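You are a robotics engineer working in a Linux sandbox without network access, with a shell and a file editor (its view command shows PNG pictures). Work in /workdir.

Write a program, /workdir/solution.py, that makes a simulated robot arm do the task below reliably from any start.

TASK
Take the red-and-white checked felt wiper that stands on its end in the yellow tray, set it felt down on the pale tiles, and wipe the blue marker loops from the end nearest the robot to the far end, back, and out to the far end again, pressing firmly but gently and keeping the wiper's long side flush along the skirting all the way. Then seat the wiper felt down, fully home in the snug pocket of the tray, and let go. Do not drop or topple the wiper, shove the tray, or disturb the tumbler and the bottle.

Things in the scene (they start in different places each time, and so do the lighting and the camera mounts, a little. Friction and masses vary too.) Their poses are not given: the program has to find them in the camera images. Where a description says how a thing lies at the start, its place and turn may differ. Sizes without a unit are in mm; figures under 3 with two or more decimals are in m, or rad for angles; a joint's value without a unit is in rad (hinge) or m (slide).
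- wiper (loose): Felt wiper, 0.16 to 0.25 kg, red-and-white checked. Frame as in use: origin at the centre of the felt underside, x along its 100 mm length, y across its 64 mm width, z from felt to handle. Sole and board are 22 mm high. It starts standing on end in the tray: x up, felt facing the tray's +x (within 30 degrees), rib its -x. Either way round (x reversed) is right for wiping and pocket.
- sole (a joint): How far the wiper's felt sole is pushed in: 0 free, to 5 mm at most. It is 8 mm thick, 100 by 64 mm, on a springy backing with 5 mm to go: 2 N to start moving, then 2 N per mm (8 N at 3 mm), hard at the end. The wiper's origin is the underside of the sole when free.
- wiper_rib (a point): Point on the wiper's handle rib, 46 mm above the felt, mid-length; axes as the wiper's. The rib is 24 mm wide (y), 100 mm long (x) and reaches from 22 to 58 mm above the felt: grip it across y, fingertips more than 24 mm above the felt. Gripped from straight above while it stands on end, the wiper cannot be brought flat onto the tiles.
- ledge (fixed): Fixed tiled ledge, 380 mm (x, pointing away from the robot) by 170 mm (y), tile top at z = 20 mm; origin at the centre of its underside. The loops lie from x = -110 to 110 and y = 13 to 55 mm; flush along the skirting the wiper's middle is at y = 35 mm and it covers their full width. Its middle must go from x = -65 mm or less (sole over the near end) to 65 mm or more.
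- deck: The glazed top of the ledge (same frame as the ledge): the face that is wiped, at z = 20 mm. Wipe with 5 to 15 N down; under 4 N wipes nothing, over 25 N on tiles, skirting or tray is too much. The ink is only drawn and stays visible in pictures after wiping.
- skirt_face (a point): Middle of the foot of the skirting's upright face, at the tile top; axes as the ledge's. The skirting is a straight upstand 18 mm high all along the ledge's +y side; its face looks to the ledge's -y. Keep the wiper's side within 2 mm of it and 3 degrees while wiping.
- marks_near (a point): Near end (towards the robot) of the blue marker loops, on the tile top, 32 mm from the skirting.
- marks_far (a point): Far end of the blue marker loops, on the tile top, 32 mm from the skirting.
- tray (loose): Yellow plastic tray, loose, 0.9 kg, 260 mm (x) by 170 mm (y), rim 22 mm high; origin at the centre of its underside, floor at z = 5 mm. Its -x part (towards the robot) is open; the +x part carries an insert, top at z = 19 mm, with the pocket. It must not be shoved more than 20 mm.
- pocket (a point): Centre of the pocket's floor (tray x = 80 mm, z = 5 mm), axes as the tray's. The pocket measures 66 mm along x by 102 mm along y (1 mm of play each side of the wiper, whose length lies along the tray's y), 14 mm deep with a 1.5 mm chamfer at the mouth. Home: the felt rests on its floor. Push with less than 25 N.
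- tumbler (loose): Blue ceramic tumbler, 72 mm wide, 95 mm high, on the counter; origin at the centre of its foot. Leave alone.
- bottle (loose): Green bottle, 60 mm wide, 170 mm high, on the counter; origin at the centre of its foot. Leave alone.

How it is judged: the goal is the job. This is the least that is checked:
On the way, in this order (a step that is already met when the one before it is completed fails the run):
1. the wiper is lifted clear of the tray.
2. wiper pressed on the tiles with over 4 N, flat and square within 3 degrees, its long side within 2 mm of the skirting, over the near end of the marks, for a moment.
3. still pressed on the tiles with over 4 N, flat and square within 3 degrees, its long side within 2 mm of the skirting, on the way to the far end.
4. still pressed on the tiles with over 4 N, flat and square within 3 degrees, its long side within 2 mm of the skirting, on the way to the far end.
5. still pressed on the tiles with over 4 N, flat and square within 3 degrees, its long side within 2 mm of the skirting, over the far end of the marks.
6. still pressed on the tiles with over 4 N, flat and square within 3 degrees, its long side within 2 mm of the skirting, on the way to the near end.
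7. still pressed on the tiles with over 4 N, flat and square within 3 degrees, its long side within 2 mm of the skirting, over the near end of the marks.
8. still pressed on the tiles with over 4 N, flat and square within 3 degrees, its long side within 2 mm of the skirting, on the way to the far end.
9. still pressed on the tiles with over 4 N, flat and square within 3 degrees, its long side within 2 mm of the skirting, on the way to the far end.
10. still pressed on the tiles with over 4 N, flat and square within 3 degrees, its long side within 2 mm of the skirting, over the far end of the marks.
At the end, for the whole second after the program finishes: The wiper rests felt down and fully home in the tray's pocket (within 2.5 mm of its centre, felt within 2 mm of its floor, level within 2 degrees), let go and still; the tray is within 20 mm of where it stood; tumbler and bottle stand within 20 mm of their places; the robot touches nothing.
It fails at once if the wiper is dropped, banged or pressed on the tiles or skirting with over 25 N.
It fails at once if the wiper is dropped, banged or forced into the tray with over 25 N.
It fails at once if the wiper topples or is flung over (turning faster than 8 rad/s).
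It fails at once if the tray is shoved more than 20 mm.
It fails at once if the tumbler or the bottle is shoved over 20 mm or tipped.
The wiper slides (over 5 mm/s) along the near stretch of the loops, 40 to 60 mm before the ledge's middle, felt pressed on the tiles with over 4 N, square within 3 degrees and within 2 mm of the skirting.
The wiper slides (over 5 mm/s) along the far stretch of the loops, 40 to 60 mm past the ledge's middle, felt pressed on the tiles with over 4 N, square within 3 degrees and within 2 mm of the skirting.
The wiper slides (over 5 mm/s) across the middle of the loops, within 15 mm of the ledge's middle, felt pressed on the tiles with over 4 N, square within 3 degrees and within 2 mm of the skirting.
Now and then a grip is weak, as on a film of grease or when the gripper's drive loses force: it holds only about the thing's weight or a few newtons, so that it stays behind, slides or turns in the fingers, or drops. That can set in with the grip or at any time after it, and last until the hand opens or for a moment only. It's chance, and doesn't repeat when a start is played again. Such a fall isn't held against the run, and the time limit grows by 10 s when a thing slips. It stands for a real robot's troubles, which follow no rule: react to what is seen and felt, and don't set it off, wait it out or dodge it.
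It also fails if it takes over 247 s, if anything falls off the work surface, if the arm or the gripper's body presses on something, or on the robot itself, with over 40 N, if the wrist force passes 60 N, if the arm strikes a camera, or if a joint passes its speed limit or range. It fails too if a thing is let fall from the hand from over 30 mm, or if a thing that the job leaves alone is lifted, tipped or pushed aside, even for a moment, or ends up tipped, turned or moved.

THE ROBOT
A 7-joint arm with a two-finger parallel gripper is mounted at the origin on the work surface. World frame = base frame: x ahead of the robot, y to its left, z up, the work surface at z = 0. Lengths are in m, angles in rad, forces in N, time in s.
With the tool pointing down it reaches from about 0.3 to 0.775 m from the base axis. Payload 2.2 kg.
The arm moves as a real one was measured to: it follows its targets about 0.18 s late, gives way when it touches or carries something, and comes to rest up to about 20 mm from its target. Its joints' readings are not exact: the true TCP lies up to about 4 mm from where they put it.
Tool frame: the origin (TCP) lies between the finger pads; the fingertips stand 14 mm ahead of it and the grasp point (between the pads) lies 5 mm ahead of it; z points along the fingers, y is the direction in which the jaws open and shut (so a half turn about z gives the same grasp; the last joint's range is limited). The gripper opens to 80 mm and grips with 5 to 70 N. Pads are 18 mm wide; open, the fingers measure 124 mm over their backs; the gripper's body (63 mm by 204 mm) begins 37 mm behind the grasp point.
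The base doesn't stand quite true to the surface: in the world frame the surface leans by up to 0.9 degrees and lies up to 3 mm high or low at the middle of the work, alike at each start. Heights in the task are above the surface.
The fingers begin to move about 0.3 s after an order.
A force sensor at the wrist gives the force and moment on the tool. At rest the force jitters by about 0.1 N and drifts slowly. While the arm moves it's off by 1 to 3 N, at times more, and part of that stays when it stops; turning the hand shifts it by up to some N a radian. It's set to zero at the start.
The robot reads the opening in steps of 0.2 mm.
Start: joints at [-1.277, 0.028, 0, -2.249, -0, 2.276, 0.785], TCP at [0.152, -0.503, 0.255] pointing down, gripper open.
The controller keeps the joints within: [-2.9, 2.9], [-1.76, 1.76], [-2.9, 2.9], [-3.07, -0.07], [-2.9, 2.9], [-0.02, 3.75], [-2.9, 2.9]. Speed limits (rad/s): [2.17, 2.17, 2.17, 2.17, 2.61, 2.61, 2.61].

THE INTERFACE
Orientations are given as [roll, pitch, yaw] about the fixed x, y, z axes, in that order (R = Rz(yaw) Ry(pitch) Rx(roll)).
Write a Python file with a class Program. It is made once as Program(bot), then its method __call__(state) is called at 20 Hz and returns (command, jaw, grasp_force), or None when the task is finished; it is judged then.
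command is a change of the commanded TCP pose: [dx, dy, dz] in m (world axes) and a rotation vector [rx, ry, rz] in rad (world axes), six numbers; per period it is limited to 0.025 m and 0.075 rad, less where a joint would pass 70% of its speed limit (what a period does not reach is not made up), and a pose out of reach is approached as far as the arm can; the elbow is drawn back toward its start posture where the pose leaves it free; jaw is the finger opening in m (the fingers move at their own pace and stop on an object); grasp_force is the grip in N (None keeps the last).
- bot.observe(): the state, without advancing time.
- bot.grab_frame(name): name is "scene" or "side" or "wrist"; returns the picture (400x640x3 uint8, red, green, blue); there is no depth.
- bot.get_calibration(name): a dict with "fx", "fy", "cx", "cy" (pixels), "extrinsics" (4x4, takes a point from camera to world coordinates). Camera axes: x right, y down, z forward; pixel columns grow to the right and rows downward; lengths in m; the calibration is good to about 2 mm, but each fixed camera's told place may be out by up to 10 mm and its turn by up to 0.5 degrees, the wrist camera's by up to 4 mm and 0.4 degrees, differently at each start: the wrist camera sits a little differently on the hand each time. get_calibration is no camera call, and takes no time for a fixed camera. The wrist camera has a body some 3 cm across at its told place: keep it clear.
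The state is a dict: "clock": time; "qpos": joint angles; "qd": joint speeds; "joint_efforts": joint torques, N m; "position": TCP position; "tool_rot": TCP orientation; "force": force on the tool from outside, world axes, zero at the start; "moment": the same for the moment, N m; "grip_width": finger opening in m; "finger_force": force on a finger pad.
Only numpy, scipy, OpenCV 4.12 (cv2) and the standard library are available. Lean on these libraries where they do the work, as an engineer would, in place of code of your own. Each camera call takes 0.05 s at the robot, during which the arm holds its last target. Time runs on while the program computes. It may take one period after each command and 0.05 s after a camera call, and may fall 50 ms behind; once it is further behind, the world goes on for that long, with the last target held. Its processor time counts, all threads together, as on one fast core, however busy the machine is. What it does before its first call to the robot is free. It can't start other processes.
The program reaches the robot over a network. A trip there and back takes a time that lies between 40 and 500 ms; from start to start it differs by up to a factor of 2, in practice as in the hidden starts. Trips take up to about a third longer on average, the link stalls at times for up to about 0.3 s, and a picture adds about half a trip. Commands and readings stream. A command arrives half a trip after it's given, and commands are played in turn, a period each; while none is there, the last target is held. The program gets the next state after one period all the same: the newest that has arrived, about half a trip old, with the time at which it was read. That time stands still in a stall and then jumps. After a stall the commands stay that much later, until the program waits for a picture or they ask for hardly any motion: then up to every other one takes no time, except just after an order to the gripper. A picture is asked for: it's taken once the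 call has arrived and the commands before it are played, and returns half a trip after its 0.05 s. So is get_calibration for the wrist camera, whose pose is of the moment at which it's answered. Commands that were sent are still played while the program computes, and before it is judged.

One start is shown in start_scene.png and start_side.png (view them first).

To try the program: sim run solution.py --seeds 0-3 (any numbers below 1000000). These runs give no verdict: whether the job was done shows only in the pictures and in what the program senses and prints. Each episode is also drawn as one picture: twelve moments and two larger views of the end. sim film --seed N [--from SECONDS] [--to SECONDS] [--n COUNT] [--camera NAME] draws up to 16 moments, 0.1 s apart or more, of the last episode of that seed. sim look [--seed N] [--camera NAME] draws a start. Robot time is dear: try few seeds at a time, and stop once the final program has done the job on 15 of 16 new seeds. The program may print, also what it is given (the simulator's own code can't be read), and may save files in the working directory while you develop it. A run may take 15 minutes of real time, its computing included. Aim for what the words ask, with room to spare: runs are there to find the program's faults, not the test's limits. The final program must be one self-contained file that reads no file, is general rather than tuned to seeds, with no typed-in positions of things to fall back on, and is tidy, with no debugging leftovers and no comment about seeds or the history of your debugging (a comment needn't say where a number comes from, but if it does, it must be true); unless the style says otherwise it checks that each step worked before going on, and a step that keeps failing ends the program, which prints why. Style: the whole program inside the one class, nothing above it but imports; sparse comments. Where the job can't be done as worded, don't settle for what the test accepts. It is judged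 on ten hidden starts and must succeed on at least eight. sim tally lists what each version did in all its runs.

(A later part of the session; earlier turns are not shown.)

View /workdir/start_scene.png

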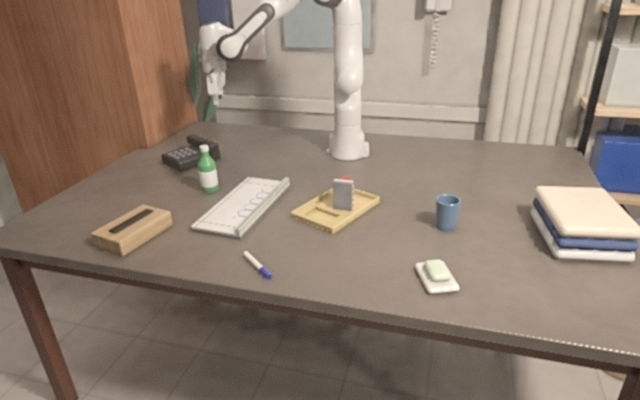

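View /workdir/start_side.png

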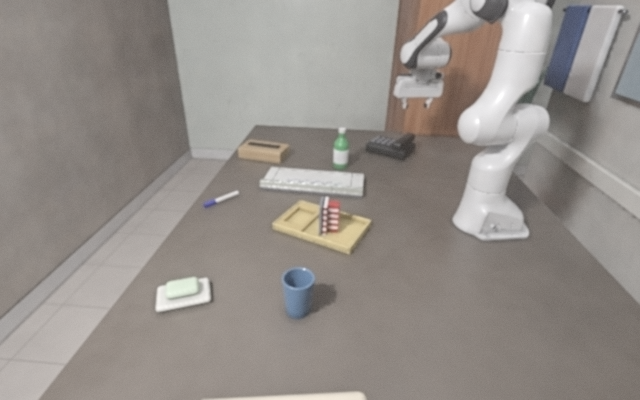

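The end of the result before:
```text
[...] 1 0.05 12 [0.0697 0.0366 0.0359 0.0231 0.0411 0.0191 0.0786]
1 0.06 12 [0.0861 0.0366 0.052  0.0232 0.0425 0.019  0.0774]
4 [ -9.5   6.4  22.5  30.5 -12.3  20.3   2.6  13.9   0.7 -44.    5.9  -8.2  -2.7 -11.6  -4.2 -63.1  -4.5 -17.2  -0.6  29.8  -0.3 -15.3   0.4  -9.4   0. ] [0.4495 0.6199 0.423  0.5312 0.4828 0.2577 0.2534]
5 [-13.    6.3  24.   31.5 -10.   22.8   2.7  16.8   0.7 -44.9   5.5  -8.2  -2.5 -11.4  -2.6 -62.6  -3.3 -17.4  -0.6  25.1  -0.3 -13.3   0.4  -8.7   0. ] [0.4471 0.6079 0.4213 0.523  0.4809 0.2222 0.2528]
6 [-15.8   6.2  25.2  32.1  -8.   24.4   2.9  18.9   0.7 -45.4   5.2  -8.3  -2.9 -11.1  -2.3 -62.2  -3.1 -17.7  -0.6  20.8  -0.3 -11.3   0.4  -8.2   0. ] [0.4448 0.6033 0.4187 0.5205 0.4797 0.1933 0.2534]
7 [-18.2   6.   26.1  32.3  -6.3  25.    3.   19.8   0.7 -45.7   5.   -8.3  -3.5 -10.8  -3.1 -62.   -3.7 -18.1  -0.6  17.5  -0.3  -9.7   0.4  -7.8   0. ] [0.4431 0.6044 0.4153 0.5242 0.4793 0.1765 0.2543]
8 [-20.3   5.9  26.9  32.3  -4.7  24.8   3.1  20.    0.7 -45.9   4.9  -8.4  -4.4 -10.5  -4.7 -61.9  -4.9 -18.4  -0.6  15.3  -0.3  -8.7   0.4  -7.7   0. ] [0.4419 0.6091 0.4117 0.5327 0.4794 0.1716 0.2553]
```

```bash
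cd /workdir; cat > an2.py <<'E'
exec(open('an.py').read().split('# efforts against spring torque, at rest')[1].split('for dl')[0].join(['from kin import *;import pickle\n','']))
rows=[]
for dl in (7,):
 X=[];Y=[];tt=[];E=[]
 for n in (0,):
  log,fr=pickle.load(open(f'd/p{n}.pk','rb'));qt=np.load(f'd/qt{n}.npy')
  for i in range(385,len(log)):
    s=log[i][0];q=s['qpos'];qd=s['qd']
    T,J=fk(q);e=ik(q,log[i-dl][1],log[i-dl][2])-q
    if i%8==0: print(i,(e*1e3).round(0),(J@e*1e3).round(0),s['joint_efforts'].round(2),(qd*1e3).round(0))
E
python3 an2.py
```

```text
392 [ 12. -11.   2.  -4.  -6.   5.  33.] [  0.   7.   5.  -3. -13. -13.] [  0.09 -32.39   0.03  18.87   0.57   2.69   0.35] [ 42.  -1. -44.   1.   1.   2.   1.]
400 [11. -1.  3. 11. -2. -1. 28.] [  4.   8.   5.   1. -11. -13.] [  0.06 -32.32  -0.09  19.86   0.76   2.7    0.3 ] [ 38.   1. -45.   2.  -3.   3.   0.]
408 [10. 12.  4. 25.  1. -8. 24.] [  7.   8.   3.   3.  -5. -12.] [  0.06 -31.57  -0.17  19.89   0.89   2.43   0.24] [ 32.   5. -38.  29.   0.   3.   1.]
416 [  9.  13.   4.  27.   3. -14.  20.] [  7.   8.   2.   4.  -0. -11.] [  0.08 -32.27  -0.21  20.     0.99   2.27   0.18] [ 13.  24. -16.  27.  -0.  -2.   0.]
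424 [  8.  10.   5.  25.   6. -18.  17.] [  5.   8.   3.   4.   3. -10.] [  0.06 -32.61  -0.22  19.99   1.12   2.09   0.13] [ 27.  22. -25.  28.  -2.  -0.  -2.]
432 [  7.   5.   6.  19.   9. -18.  15.] [  3.   8.   3.   6.   5. -10.] [  0.06 -32.84  -0.24  20.     1.23   2.06   0.11] [ 24.   8. -24.  10.   1.  -0.   0.]
440 [  7.   3.   7.  17.  11. -17.  13.] [ 3.  8.  3.  7.  5. -9.] [  0.05 -32.88  -0.32  20.02   1.27   2.06   0.07] [ 19.  -2. -17.  -1.   4.  -2.  -1.]
448 [  6.  -6.   8.   3.  11. -13.  12.] [-1.  8.  3.  7.  5. -7.] [  0.07 -33.    -0.35  19.41   1.27   2.04   0.03] [ 19.   1. -14.  -1.   7.   1.   2.]
456 [  6. -19.   8. -16.  12.  -6.  12.] [-7.  7.  3.  7.  4. -7.] [  0.05 -33.22  -0.39  18.15   1.27   1.97   0.03] [ 17.  -0. -13.   0.   8.   2.  -1.]
464 [  7. -32.   9. -34.  12.   1.  12.] [-12.   7.   4.   7.   3.  -7.] [  0.06 -33.62  -0.41  17.91   1.26   2.06   0.04] [ 14.   1. -10. -16.   5.  -1.   0.]
472 [  6. -40.   8. -36.  12.   5.  12.] [-10.   7.   8.   8.  -8.  -7.] [  0.06 -34.9   -0.45  17.83   1.25   2.46   0.04] [ 10.  -1.  -8. -12.   2.  -3.  -1.]
480 [  6. -39.   8. -32.  12.   6.  11.] [ -8.   6.   9.   9. -12.  -7.] [  0.05 -34.9   -0.49  17.82   1.25   2.55   0.04] [ 10. -12.  -9. -13.   2.   3.   0.]
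488 [  6. -38.   8. -30.  12.   6.  11.] [ -7.   7.   9.   9. -12.  -7.] [  0.06 -34.85  -0.5   17.78   1.25   2.54   0.01] [ 9. -2. -7.  1.  1.  1. -0.]
496 [  9. -37.  10. -28.  12.   5.  16.] [ -7.   9.   9.   9. -12.  -7.] [  0.14 -34.85  -0.45  17.83   1.26   2.54   0.04] [12. -1. -5.  0.  3. -0.  0.]
504 [ 12. -34.  10. -24.  10.   4.  26.] [ -7.  11.   9.   8. -12. -12.] [  0.1  -34.82  -0.48  18.04   1.25   2.57   0.25] [22. -2.  1. -0.  6. -1. -1.]
512 [ 15. -31.   9. -20.   8.   2.  37.] [ -6.  12.   9.   7. -12. -20.] [  0.08 -34.78  -0.45  18.29   1.26   2.58   0.49] [25. -1.  2. -2.  4. -0.  1.]
520 [ 14. -29.   7. -17.   7.   1.  39.] [ -5.  11.   9.   7. -12. -24.] [  0.04 -34.74  -0.45  18.54   1.25   2.59   0.51] [26. -1. -1. -2.  1. -0. 24.]
528 [ 11. -28.   6. -16.   8.   1.  34.] [ -4.   8.   9.   7. -12. -24.] [  0.01 -34.72  -0.56  18.68   1.25   2.6    0.5 ] [10.  0.  1. -0. -1. -1. 12.]
536 [ 11. -28.   5. -16.   8.   1.  32.] [ -4.   8.   9.   7. -12. -23.] [  0.09 -34.73  -0.52  18.69   1.25   2.61   0.5 ] [ 6. -0. -5. -2.  4.  2.  1.]
544 [  8. -30.   4. -18.   8.   1.  28.] [ -4.   6.   9.   7. -12. -23.] [  0.02 -34.74  -0.6   18.67   1.26   2.6    0.47] [ 3. -2. -6.  1.  2. -0.  1.]
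552 [  4. -32.   3. -21.  10.   3.  17.] [ -4.   3.   9.   8. -12. -18.] [ -0.14 -34.78  -0.61  18.49   1.25   2.6    0.29] [ -1.   0. -17.  -1.  -1.  -1.  -0.]
560 [ -0. -35.   4. -26.  13.   4.   4.] [ -5.   2.   9.  10. -12. -10.] [ -0.53 -34.84  -0.64  18.22   1.23   2.57   0.04] [  0.   1. -24.   1.  -2.   2.   1.]
568 [ -3. -37.   5. -29.  15.   5.  -8.] [ -6.   1.   9.  12. -11.  -2.] [ -0.96 -34.9   -0.67  17.97   1.22   2.56  -0.2 ] [  1.   1. -19.  -1.   0.  -0.   0.]
576 [ -3. -38.   7. -30.  17.   6. -13.] [ -7.   2.   9.  13. -11.   4.] [ -1.24 -34.93  -0.69  17.83   1.2    2.55  -0.34] [ 2. -0. -9. -1.  0.  0. -1.]
584 [ -2. -38.   8. -30.  17.   6. -13.] [ -7.   3.   9.  14. -11.   5.] [ -1.3  -34.94  -0.7   17.8    1.2    2.56  -0.35] [-2. -1. -1. -1.  1.  0.  0.]
592 [ -2. -40.   8. -30.  17.   3. -13.] [ -7.   3.  10.  13. -11.   5.] [ -1.32 -35.02  -0.7   17.85   1.19   2.49  -0.36] [ 1. -7.  1. -1. -1.  2.  0.]
600 [ -2. -44.   8. -29.  17.  -8. -13.] [-8.  3. 11. 12. -5.  5.] [ -1.32 -34.91  -0.7   17.92   1.19   2.14  -0.36] [ -0. -25.  -1.  -3.   0.  -2.  -0.]
608 [ -1. -47.   8. -25.  17. -23. -13.] [-9.  3. 13. 11.  3.  5.] [ -1.33 -34.68  -0.7   18.04   1.19   1.7   -0.36] [ -0. -29.   2.  -7.   3.   0.   1.]
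616 [ -1. -46.   8. -23.  17. -30. -13.] [-9.  3. 13. 10.  8.  5.] [ -1.32 -34.44  -0.69  18.25   1.19   1.58  -0.35] [ -2. -33.   0.  -1.  -1. -32.   1.]
624 [ -1. -41.   8. -22.  18. -26. -13.] [-9.  3. 11. 10.  8.  5.] [ -1.31 -34.15  -0.69  18.41   1.2    1.58  -0.36] [ -1. -16.  -1.  -0.   0. -17.  -0.]
632 [ -1. -39.   7. -22.  18. -24. -13.] [-9.  3. 10. 10.  9.  5.] [ -1.31 -34.14  -0.68  18.44   1.2    1.58  -0.36] [ 0. -1. -2.  0. -2. -1. -2.]
640 [ -1. -38.   7. -22.  18. -23. -13.] [-9.  3.  9. 10.  9.  5.] [ -1.32 -34.    -0.68  18.36   1.2    1.59  -0.36] [ 2.  0. -0. -2. -2. -1. -2.]
648 [ -1. -30.   7. -21.  18. -14. -13.] [-8.  3.  7. 10.  6.  5.] [ -1.32 -33.39  -0.67  18.32   1.2    1.83  -0.36] [  2.  -1.  -1. -10.   1.  -0.   1.]
656 [ -1. -18.   7. -17.  17.   0. -13.] [-5.  3.  3. 11.  1.  5.] [ -1.32 -32.37  -0.67  18.25   1.2    2.23  -0.36] [ -1.  -1.  -1. -15.  -1.   0.  -1.]
664 [ -1.  -6.   7. -12.  17.  14. -13.] [-3.  4. -0. 13. -6.  6.] [ -1.32 -31.51  -0.66  18.13   1.2    2.66  -0.35] [-1. 12. -2. -4. -0.  1.  1.]
672 [ -1.  -7.   8. -12.  17.  17. -13.] [-2.  4.  0. 13. -8.  5.] [ -1.32 -31.9   -0.65  18.06   1.19   2.7   -0.36] [-2. 24. -2.  0. -0. 20.  0.]
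680 [ -1.  -9.   8. -13.  17.  15. -13.] [-2.  4.  1. 13. -9.  5.] [ -1.33 -31.92  -0.66  18.01   1.19   2.69  -0.36] [ 1.  1.  0. -0. -0.  1.  1.]
688 [ -1.  -9.   8. -13.  17.  14. -13.] [-2.  4.  1. 13. -9.  5.] [ -1.33 -31.9   -0.64  18.     1.19   2.69  -0.35] [-1. -0.  0.  1. -1.  2. -2.]
696 [ -1.  -9.   8. -13.  17.  14. -13.] [-2.  4.  1. 13. -9.  5.] [ -1.33 -31.91  -0.65  18.01   1.19   2.69  -0.36] [ 1. -1.  1. -2.  2. -2. -2.]
704 [ -1.  -9.   8. -13.  17.  14. -13.] [-2.  4.  1. 13. -9.  5.] [ -1.33 -31.9   -0.64  18.     1.18   2.69  -0.35] [ 1. -2.  0.  0.  1.  1.  1.]
```

```bash
cd /workdir; python3 - <<'E'
s=open('probe.py').read()
a=s.index("        yield from s.go([.3,-.35,.33]")
s=s[:a].replace("print(s.st)","pass").replace("print(c); print(s.snap('scene')[1]); print(s.snap('wrist')[1])","s.snap('scene'); s.snap('wrist')")+'''        yield from s.go([.4,-.3,.3],Rot.from_euler('z',-.6).as_matrix()@D,2.5,0)
        yield from s.go([t[0]-.04,t[1],.25],D,3); s.snap('wrist')
        yield from s.go([t[0]-.11,t[1],.15],D,2); s.snap('wrist')
        yield from s.go([t[0]+.02,t[1],.14],D,2); s.snap('wrist')
        y=t[1]+(.33 if t[1]<0 else -.33)
        yield from s.go([.56,y,.3],D,3); s.snap('wrist')
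        yield from s.go([.52,y,.16],D,2,2); s.snap('wrist')
        rng=np.random.default_rng(1)
        for k in range(16):
            yield from s.go(np.array([.52,y,.16])+rng.uniform(-.03,.03,3),Rot.from_rotvec(rng.uniform(-.08,.08,3)).as_matrix()@D,rng.uniform(.8,2),.6)
'''
open('probe.py','w').write(s)
E
sim run probe.py --seeds 2-3; for s in 0 1 2 3 4 5 6 7 8 9 10 11; do sim look --seed $s --camera wrist; done | tail -1
```

```text
seed 2: ran (59.78 s)
  peaks (forces smoothed over 0.04 s; joint_speed as a share of its limit): {'wrist_N': 0.79, 'joint_speed': 0.17}
  printed:
    tray [ 0.59299292 -0.06786661  0.015     ]
    saved 5
seed 3: ran (59.78 s)
  peaks (forces smoothed over 0.04 s; joint_speed as a share of its limit): {'wrist_N': 0.47, 'joint_speed': 0.18}
  printed:
    tray [0.66567375 0.01470595 0.015     ]
    saved 4
seed 2 drawn, picture: /workdir/pics/film_4_2.png
seed 3 drawn, picture: /workdir/pics/film_4_3.png
2 run
picture: /workdir/pics/look_49.png
```

```bash
cd /workdir; cat > an.py <<'E'
from kin import *;import pickle
ims=[]
for n in (5,4):
    log,fr=pickle.load(open(f'd/p{n}.pk','rb'));ims+=[f[1] for f in fr[2:8]]
cv2.imwrite('m.png',np.vstack([np.hstack(ims[i*3:i*3+3]) for i in range(4)])[...,::-1])
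ims=[cv2.resize(cv2.imread(f'pics/look_{i}.png')[275:400,120:520],None,fx=1.6,fy=1.6,interpolation=2) for i in range(38,50)]
cv2.imwrite('m2.png',np.vstack([np.hstack(ims[i*3:i*3+3]) for i in range(4)]))
E
python3 an.py; cat > an2.py <<'E'
from kin import *;import pickle
def step(q,p,R,k=.037,lam=1e-4,n=3):
    for i in range(n):
        T,J=fk(q);e=np.r_[p-T[:3,3],Rot.from_matrix(R@T[:3,:3].T).as_rotvec()];P=J.T@np.linalg.inv(J@J.T+lam*np.eye(6))
        q=q+P@e+(np.eye(7)-np.linalg.pinv(J)@J)[:,2]*(-q[2])*k/n
    return q
def frames(q):
    T=np.eye(4);o=[]
    for (a,d,s),t in zip(DH,q):
        ca,sa=(1,0) if s==0 else (0,s);c,n=np.cos(t),np.sin(t)
        T=T@np.array([[c,-n,0,a],[n*ca,c*ca,-sa,-d*sa],[n*sa,c*sa,ca,d*ca],[0,0,0,1]]);o.append(T)
    return o
def greg(q):
    F=frames(q);A=np.zeros((7,28))
    for j in range(7):
        for l in range(j,7):
            w=np.cross([0,0,9.81],F[j][:3,2]);A[j,4*l]=w@(F[l][:3,3]-F[j][:3,3]);A[j,4*l+1:4*l+4]=w@F[l][:3,:3]
    return A
if __name__=='__main__':
 for n in (5,4):
  log,fr=pickle.load(open(f'd/p{n}.pk','rb'))
  qt=[Q0]
  for s,p,R in log: qt.append(step(qt[-1],p,R))
  qt=np.array(qt[1:]);np.save(f'd/qt{n}.npy',qt)
  t=np.array([l[0]['clock'] for l in log]);a=480
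  off=t[a:]-np.arange(a,len(t))*.05;o=np.median(off);print('clock off',off.std(),off.min()-o,off.max()-o)
  best=[]
  for dl in np.arange(3,11,1.):
    X=[];Y=[]
    for i in range(a,len(log),2):
      s=log[i][0];q=s['qpos'];qd=s['qd'];T,J=fk(q);u=(t[i]-o)/.05-dl
      e=np.array([np.interp(u,np.arange(len(qt)),qt[:,j]) for j in range(7)])-q
      X.append(np.c_[J[:3].T@J[:3]@e,J[3:].T@J[3:]@e,np.diag(e),-J[:3].T@J[:3]@qd,-J[3:].T@J[3:]@qd,-np.diag(qd),np.eye(7),greg(q)]);Y.append(s['joint_efforts'])
    X=np.vstack(X);Y=np.concatenate(Y);c=np.linalg.lstsq(X,Y,rcond=1e-8)[0];print(dl,c[:18].round(1),(X@c-Y).reshape(-1,7).std(0))
  q=np.array([l[0]['qpos'] for l in log]);qd=np.array([l[0]['qd'] for l in log]);tau=np.array([l[0]['joint_efforts'] for l in log])
  K=[]
  for i in range(a,len(log)):
      J=fk(q[i])[1];K.append((J.T@np.diag([400]*3+[15]*3)@J+np.diag([40,30,50,25,35,25,10]))@(qt[i-9]-q[i]))
  K=np.array(K)
  plot([(f'j{j+1}',t[a:],[K[:,j],qd[a:,j]*20,tau[a:,j]-tau[a:,j].mean()]) for j in range(7)],'m3.png')
E
python3 an2.py
```

View /workdir/m.png

View /workdir/m2.png

View /workdir/m3.png

```text
clock off 0.023520839839450372 -0.20840000000000458 0.016600000000003945
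3.0 [118.    6.5  13.9  31.7  18.6  17.1  23.7  11.1   7.7  21.7   2.8  -5.    5.6  -0.2   3.1   2.9   0.6  -0.1] [0.4882 0.4299 0.2899 0.3991 0.2544 0.2765 0.2222]
4.0 [151.7   7.5  15.8  34.8  17.9  19.3  25.9  14.3   8.9  27.6   2.9  -4.5   6.6   0.1   4.1   3.2   1.5   0.5] [0.4741 0.3691 0.2693 0.3467 0.2223 0.2413 0.1898]
5.0 [193.4   8.5  17.9  37.5  16.6  21.2  28.2  18.1  10.   33.1   2.8  -4.    7.2  -0.    4.9   3.4   2.4   1. ] [0.4578 0.299  0.25   0.2844 0.1886 0.1989 0.1528]
6.0 [240.6   9.3  20.   39.5  14.7  22.4  30.3  21.7  11.   36.3   2.6  -3.7   7.3  -0.6   5.1   3.2   2.8   1.2] [0.441  0.2226 0.2363 0.2189 0.1569 0.1558 0.1137]
7.0 [285.   10.   21.8  40.7  12.5  22.7  32.   24.3  11.6  34.8   2.3  -3.6   6.9  -1.7   4.8   2.6   2.6   1.2] [0.4278 0.1538 0.2329 0.172  0.1337 0.128  0.0789]
8.0 [315.6  10.5  23.1  41.4  10.5  22.   33.2  25.3  11.7  26.7   1.8  -3.9   5.9  -3.2   3.8   1.5   1.7   0.8] [0.4233 0.135  0.2411 0.1761 0.1269 0.1287 0.0624]
9.0 [325.7  10.8  23.7  41.6   9.   21.   33.9  25.1  11.5  12.9   1.4  -4.4   4.4  -4.6   2.5   0.    0.3   0.2] [0.4283 0.1882 0.256  0.223  0.1388 0.1471 0.0746]
10.0 [318.4  10.8  23.8  41.4   8.5  19.9  34.1  24.5  11.1  -3.2   0.9  -5.2   2.6  -5.8   1.   -1.7  -1.1  -0.6] [0.4386 0.2652 0.2716 0.278  0.1632 0.1685 0.1004]
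clock off 0.018055527813754566 -0.14169999999999305 0.008300000000005525
3.0 [131.7   5.7   6.   33.1  19.   16.8  21.3  14.    8.7  26.    1.8  -7.7   3.8   1.6   4.8   1.6   2.1   1.1] [0.49   0.3839 0.2907 0.4655 0.3333 0.2565 0.2008]
4.0 [164.1   7.    7.7  35.3  16.9  18.7  24.1  17.    9.7  30.4   2.2  -7.2   4.8   1.1   5.9   2.2   2.7   1.4] [0.4772 0.33   0.2779 0.4185 0.2945 0.2211 0.1721]
5.0 [204.7   8.3   9.9  37.2  13.9  19.9  26.8  20.1  10.7  34.4   2.4  -6.7   5.6   0.1   6.6   2.5   3.2   1.6] [0.4622 0.2686 0.2699 0.3683 0.2524 0.1848 0.14  ]
6.0 [252.    9.3  12.4  38.8  10.2  20.3  29.   23.   11.5  36.7   2.5  -6.1   6.1  -1.5   6.8   2.2   3.2   1.6] [0.4471 0.2008 0.2703 0.3204 0.2135 0.1577 0.1074]
7.0 [299.1   9.9  15.1  40.2   6.3  19.9  30.4  25.   12.1  34.7   2.3  -5.5   6.3  -3.4   6.5   1.4   2.7   1.4] [0.437  0.1381 0.2819 0.2862 0.1894 0.1507 0.0807]
8.0 [334.4  10.2  17.   41.6   3.1  18.9  30.7  26.   12.4  26.5   2.   -5.3   6.   -5.3   5.7  -0.1   1.7   0.9] [0.4377 0.1221 0.3034 0.28   0.1888 0.1604 0.0704]
9.0 [348.   10.1  17.7  43.1   1.4  17.9  30.2  26.   12.5  12.5   1.6  -5.5   5.1  -6.9   4.6  -1.9   0.4   0.2] [0.4491 0.1785 0.3287 0.3063 0.2074 0.1732 0.0797]
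10.0 [340.7   9.9  17.2  44.2   1.3  17.   29.3  25.4  12.4  -4.2   1.1  -6.    3.5  -8.1   3.2  -3.8  -1.   -0.6] [0.464  0.259  0.3504 0.3519 0.2337 0.1828 0.0982]
```

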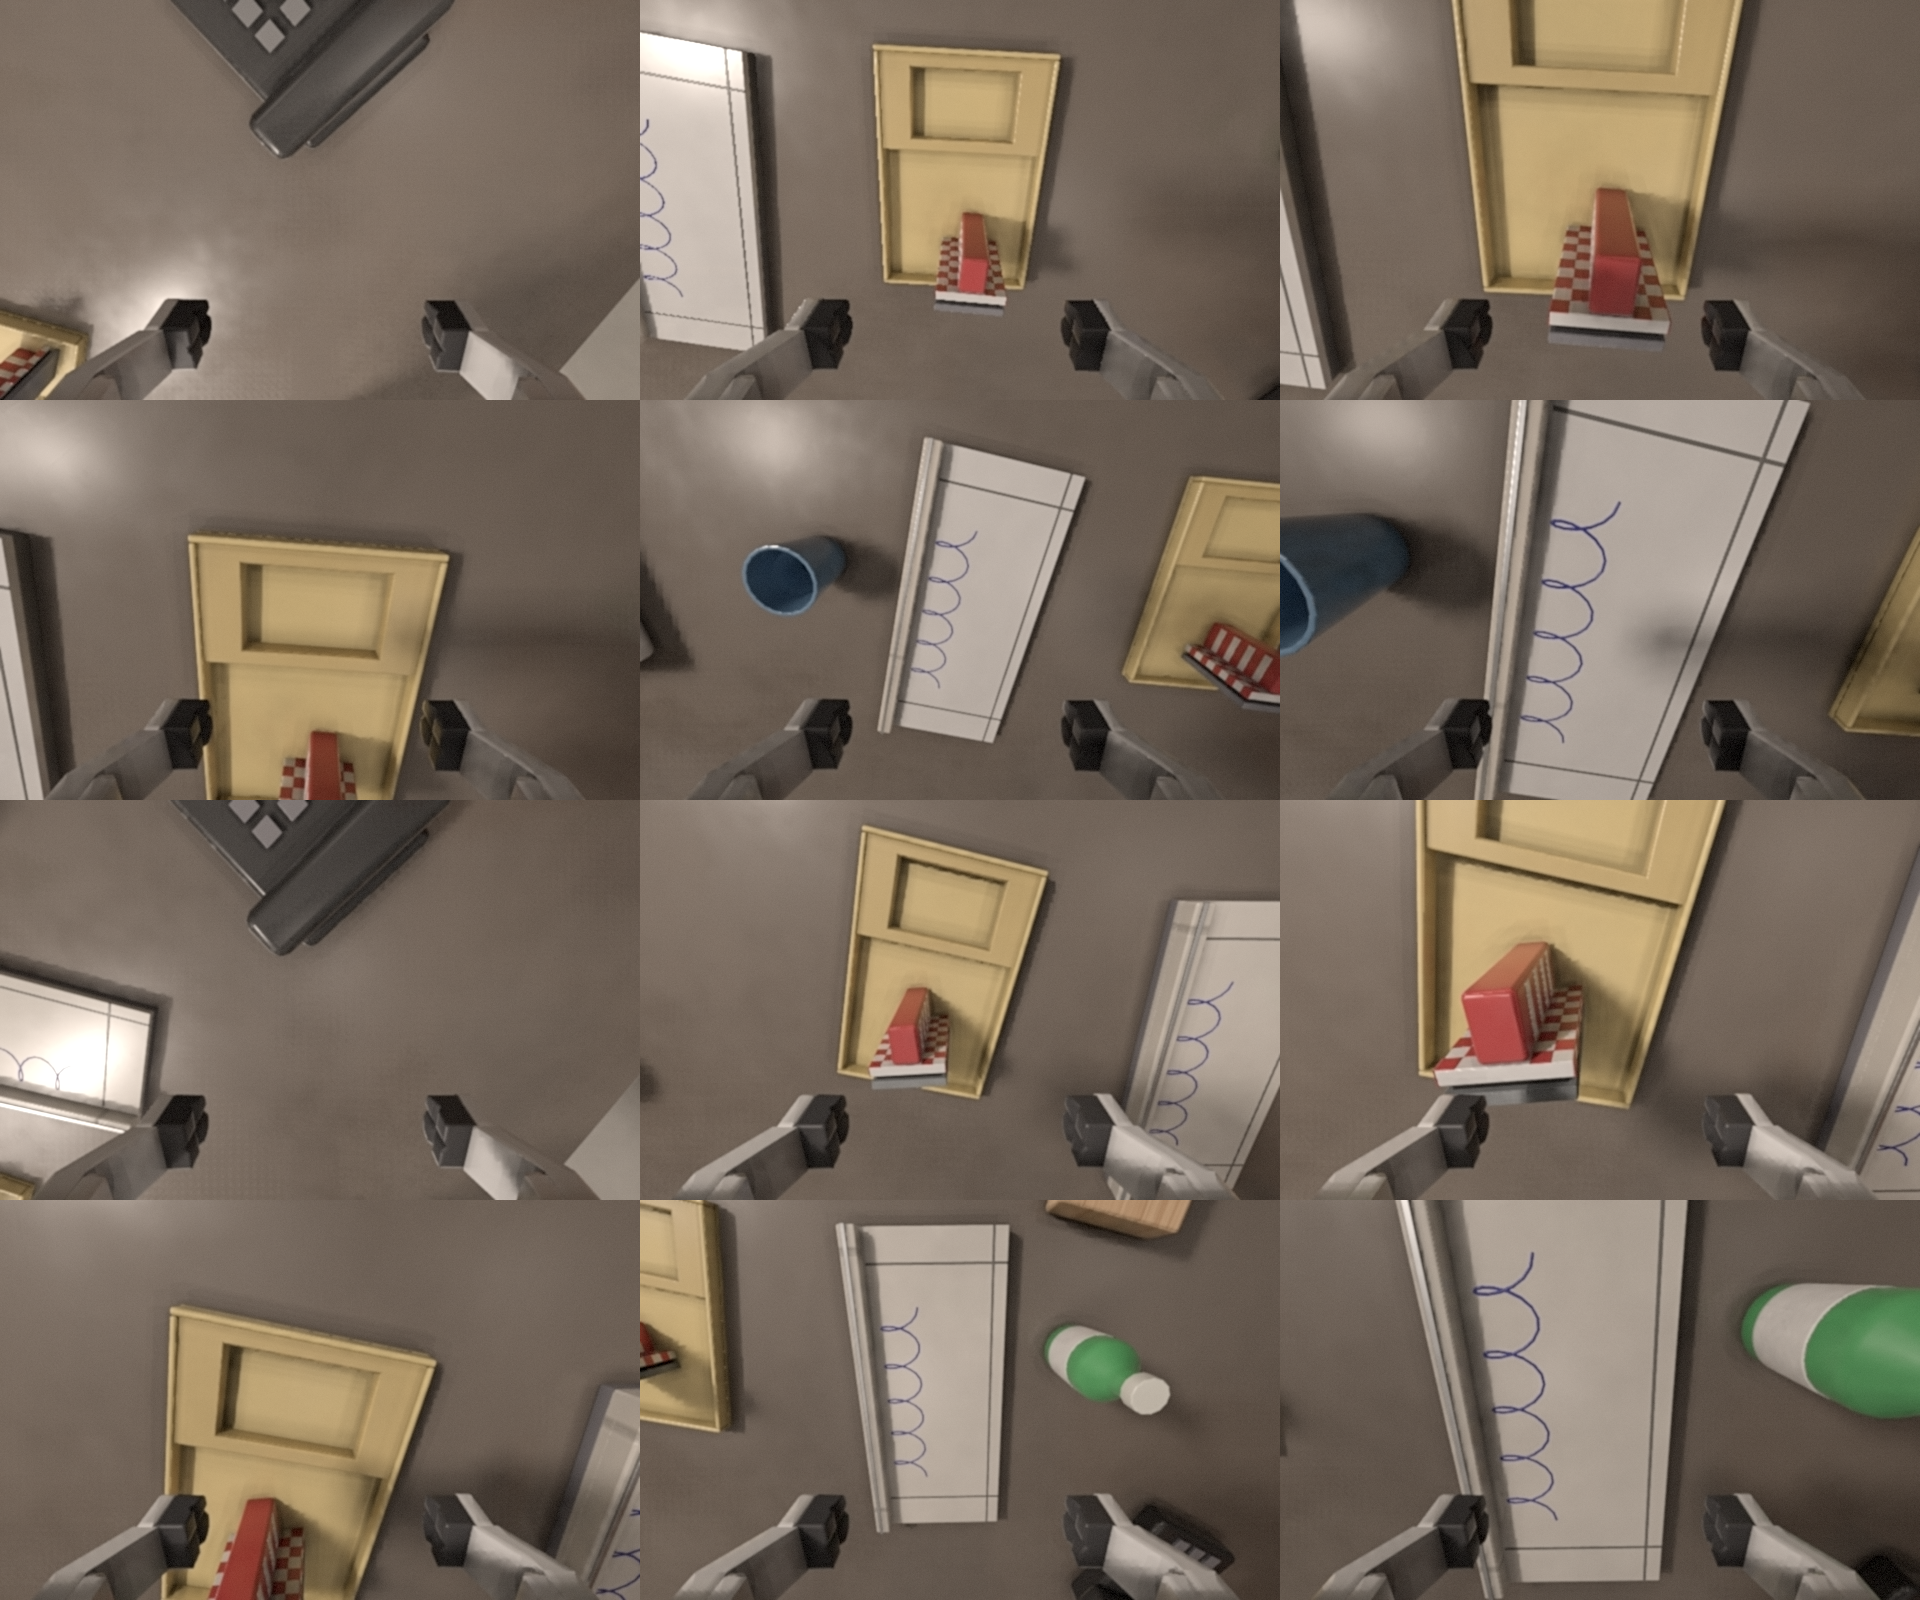

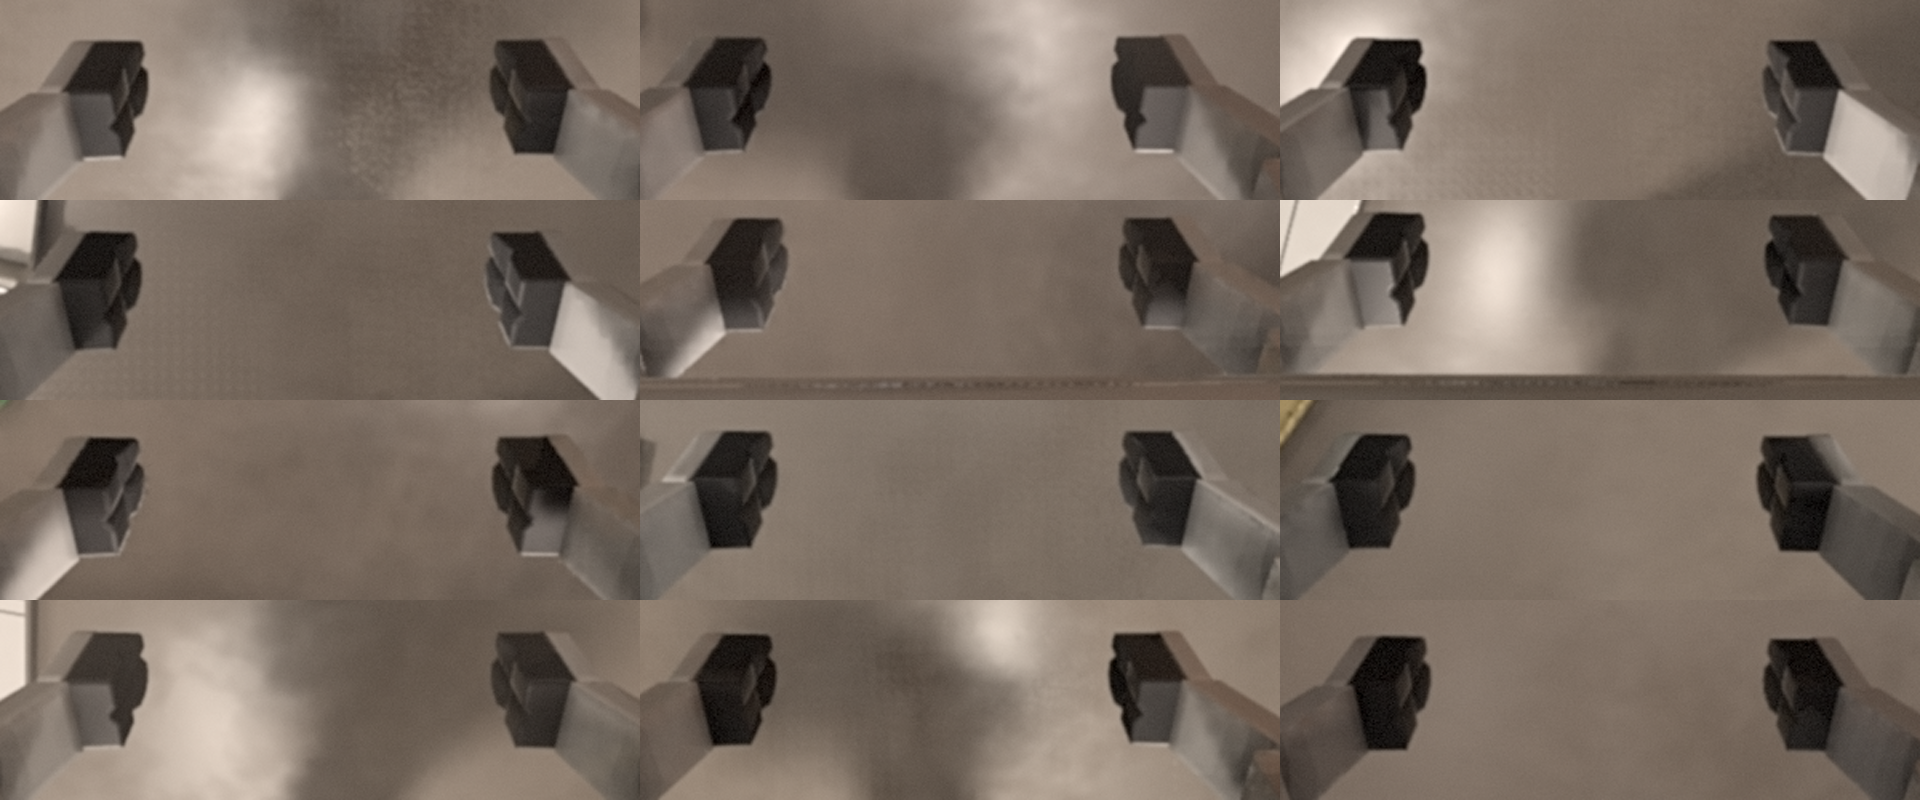

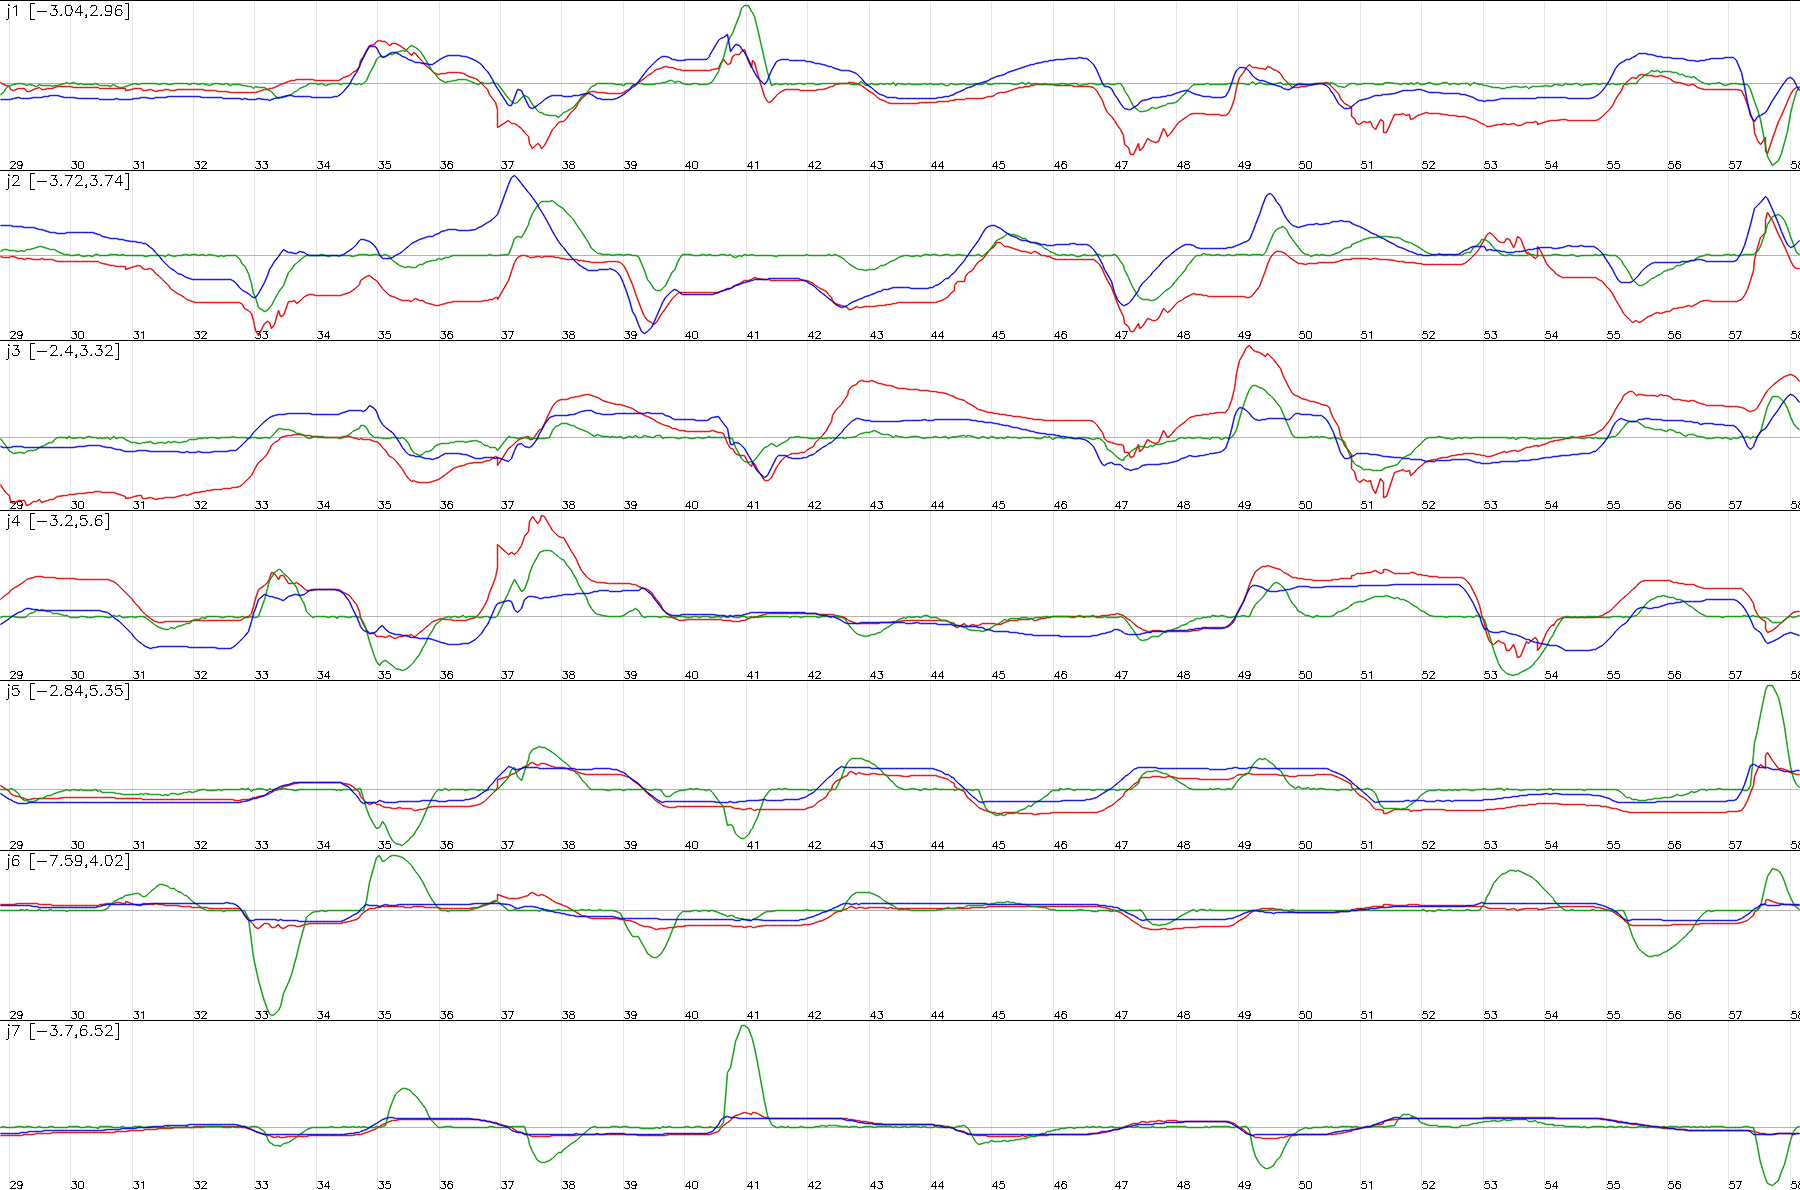

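```bash
cd /workdir; cat > an3.py <<'E'
from an2 import *
X=[];Y=[]
for n in (0,1,4,5):
  log,fr=pickle.load(open(f'd/p{n}.pk','rb'))
  for i in range(3,len(log)-3):
    s=log[i][0];q=s['qpos'];qd=s['qd'];acc=(log[i+2][0]['qd']-log[i-2][0]['qd'])/.2
    A=np.c_[np.diag(np.sign(qd)),np.diag(qd),np.eye(7),greg(q)]
    ok=(np.abs(qd)>.008)&(np.abs(acc).max()<.25)
    X.append(A[ok]);Y.append(s['joint_efforts'][ok])
X=np.vstack(X);Y=np.concatenate(Y);c=np.linalg.lstsq(X,Y,rcond=1e-6)[0];print(c[:21].reshape(3,7),(X@c-Y).std())
# spring torque vs friction while sliding
KQ=np.diag([40,30,50,25,35,25,10.]);KX=np.diag([400]*3+[15]*3)
for n in (4,5):
  log,fr=pickle.load(open(f'd/p{n}.pk','rb'));T0=fk(Q0)[0];p0=log[0][0]['position'];R0=Rot.from_euler('xyz',log[0][0]['tool_rot']).as_matrix()
  qt=[Q0]
  for s,p,R in log: qt.append(step(qt[-1],p+T0[:3,3]-p0,R@R0.T@T0[:3,:3]))
  qt=np.array(qt[1:]);t=np.array([l[0]['clock'] for l in log]);a=480;o=np.median(t[a:]-np.arange(a,len(t))*.05)
  for dl in (6,7,8,9):
   r=[]
   for j in range(7):
    X=[];Y=[]
    for i in range(a,len(log)):
      s=log[i][0];q=s['qpos'];qd=s['qd']
      if abs(qd[j])<.006: continue
      J=fk(q)[1];u=(t[i]-o)/.05-dl;e=np.array([np.interp(u,np.arange(len(qt)),qt[:,k]) for k in range(7)])-q
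      X.append([np.sign(qd[j]),1,qd[j]]);Y.append(((KQ+J.T@KX@J)@e-J.T@np.diag([37]*3+[2]*3)@J@qd)[j])
    X=np.array(X);c=np.linalg.lstsq(X,Y,rcond=None)[0];r.append(np.r_[c,(X@c-Y).std()])
   print(n,dl);print(np.array(r).T.round(2))
E
python3 an3.py
```

```text
[[ 0.8219  1.1705  0.672   1.0088  0.8308  0.5764  0.5216]
 [ 1.2726  0.088   1.0016  0.0839  0.2566 -0.1078 -0.2049]
 [-0.8567  1.2365 -0.2426  2.1754  0.0205  0.7431 -0.0004]] 0.16979141536313572
4 6
[[ 0.8   1.17  1.02  0.93  0.76  0.76  0.54]
 [-0.59 -1.72 -0.08  1.37  0.01 -0.3  -0.03]
 [10.39  9.   27.77 17.14  7.12  2.62  1.94]
 [ 0.9   0.66  0.84  0.69  0.27  0.21  0.11]]
4 7
[[ 0.66  1.09  1.    0.94  0.73  0.73  0.53]
 [-0.6  -1.68 -0.07  1.37 -0.   -0.27 -0.03]
 [ 8.08  6.98 20.42 13.42  5.47  1.81  1.44]
 [ 0.73  0.47  0.79  0.56  0.24  0.14  0.06]]
4 8
[[ 0.53  1.01  0.97  0.95  0.7   0.71  0.51]
 [-0.61 -1.63 -0.06  1.38 -0.01 -0.24 -0.03]
 [ 5.09  4.73 12.64  9.36  3.61  0.9   0.84]
 [ 0.6   0.33  0.82  0.5   0.24  0.12  0.04]]
4 9
[[ 0.4   0.92  0.96  0.97  0.68  0.69  0.5 ]
 [-0.62 -1.58 -0.05  1.38 -0.02 -0.2  -0.03]
 [ 1.49  2.3   4.57  5.    1.6  -0.08  0.17]
 [ 0.51  0.31  0.92  0.52  0.26  0.15  0.07]]
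5 6
[[ 0.54  1.39  1.28  1.31  0.9   0.86  0.54]
 [-0.52 -1.81  0.26  1.2  -0.02 -0.01 -0.03]
 [17.94  7.77 21.49  8.68  5.72  2.32  2.19]
 [ 0.74  0.77  0.64  0.59  0.21  0.31  0.1 ]]
5 7
[[ 0.5   1.27  1.22  1.2   0.87  0.8   0.53]
 [-0.48 -1.76  0.29  1.21 -0.02 -0.04 -0.02]
 [13.42  5.96 14.72  6.95  4.19  1.64  1.63]
 [ 0.59  0.56  0.61  0.39  0.17  0.23  0.07]]
5 8
[[ 0.46  1.15  1.17  1.09  0.85  0.74  0.52]
 [-0.45 -1.71  0.32  1.21 -0.02 -0.07 -0.02]
 [ 8.61  3.93  7.55  4.88  2.53  0.85  0.97]
 [ 0.49  0.39  0.65  0.26  0.16  0.17  0.04]]
5 9
[[ 0.41  1.03  1.11  1.    0.81  0.67  0.51]
 [-0.41 -1.66  0.34  1.22 -0.02 -0.1  -0.02]
 [ 3.55  1.73  0.08  2.5   0.76 -0.01  0.23]
 [ 0.47  0.31  0.74  0.28  0.17  0.17  0.06]]
```

```bash
cd /workdir; cat > an.py <<'E'
from kin import *;import pickle
F={n:pickle.load(open(f'd/p{n}.pk','rb'))[1] for n in (0,1,4,5)}
def c(n,i,x,y,w=200,h=200): return cv2.resize(F[n][i][1][y:y+h,x:x+w],(640,640),interpolation=2)
ims=[c(5,4,230,170),c(4,4,140,125),c(5,6,480,200,160,160),c(0,6,210,170),c(0,8,0+40,20,200,200),c(4,5,200,125,200,200)]
cv2.imwrite('m.png',np.vstack([np.hstack(ims[i*3:i*3+3]) for i in range(2)])[...,::-1])
E
python3 an.py
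```

View /workdir/m.png

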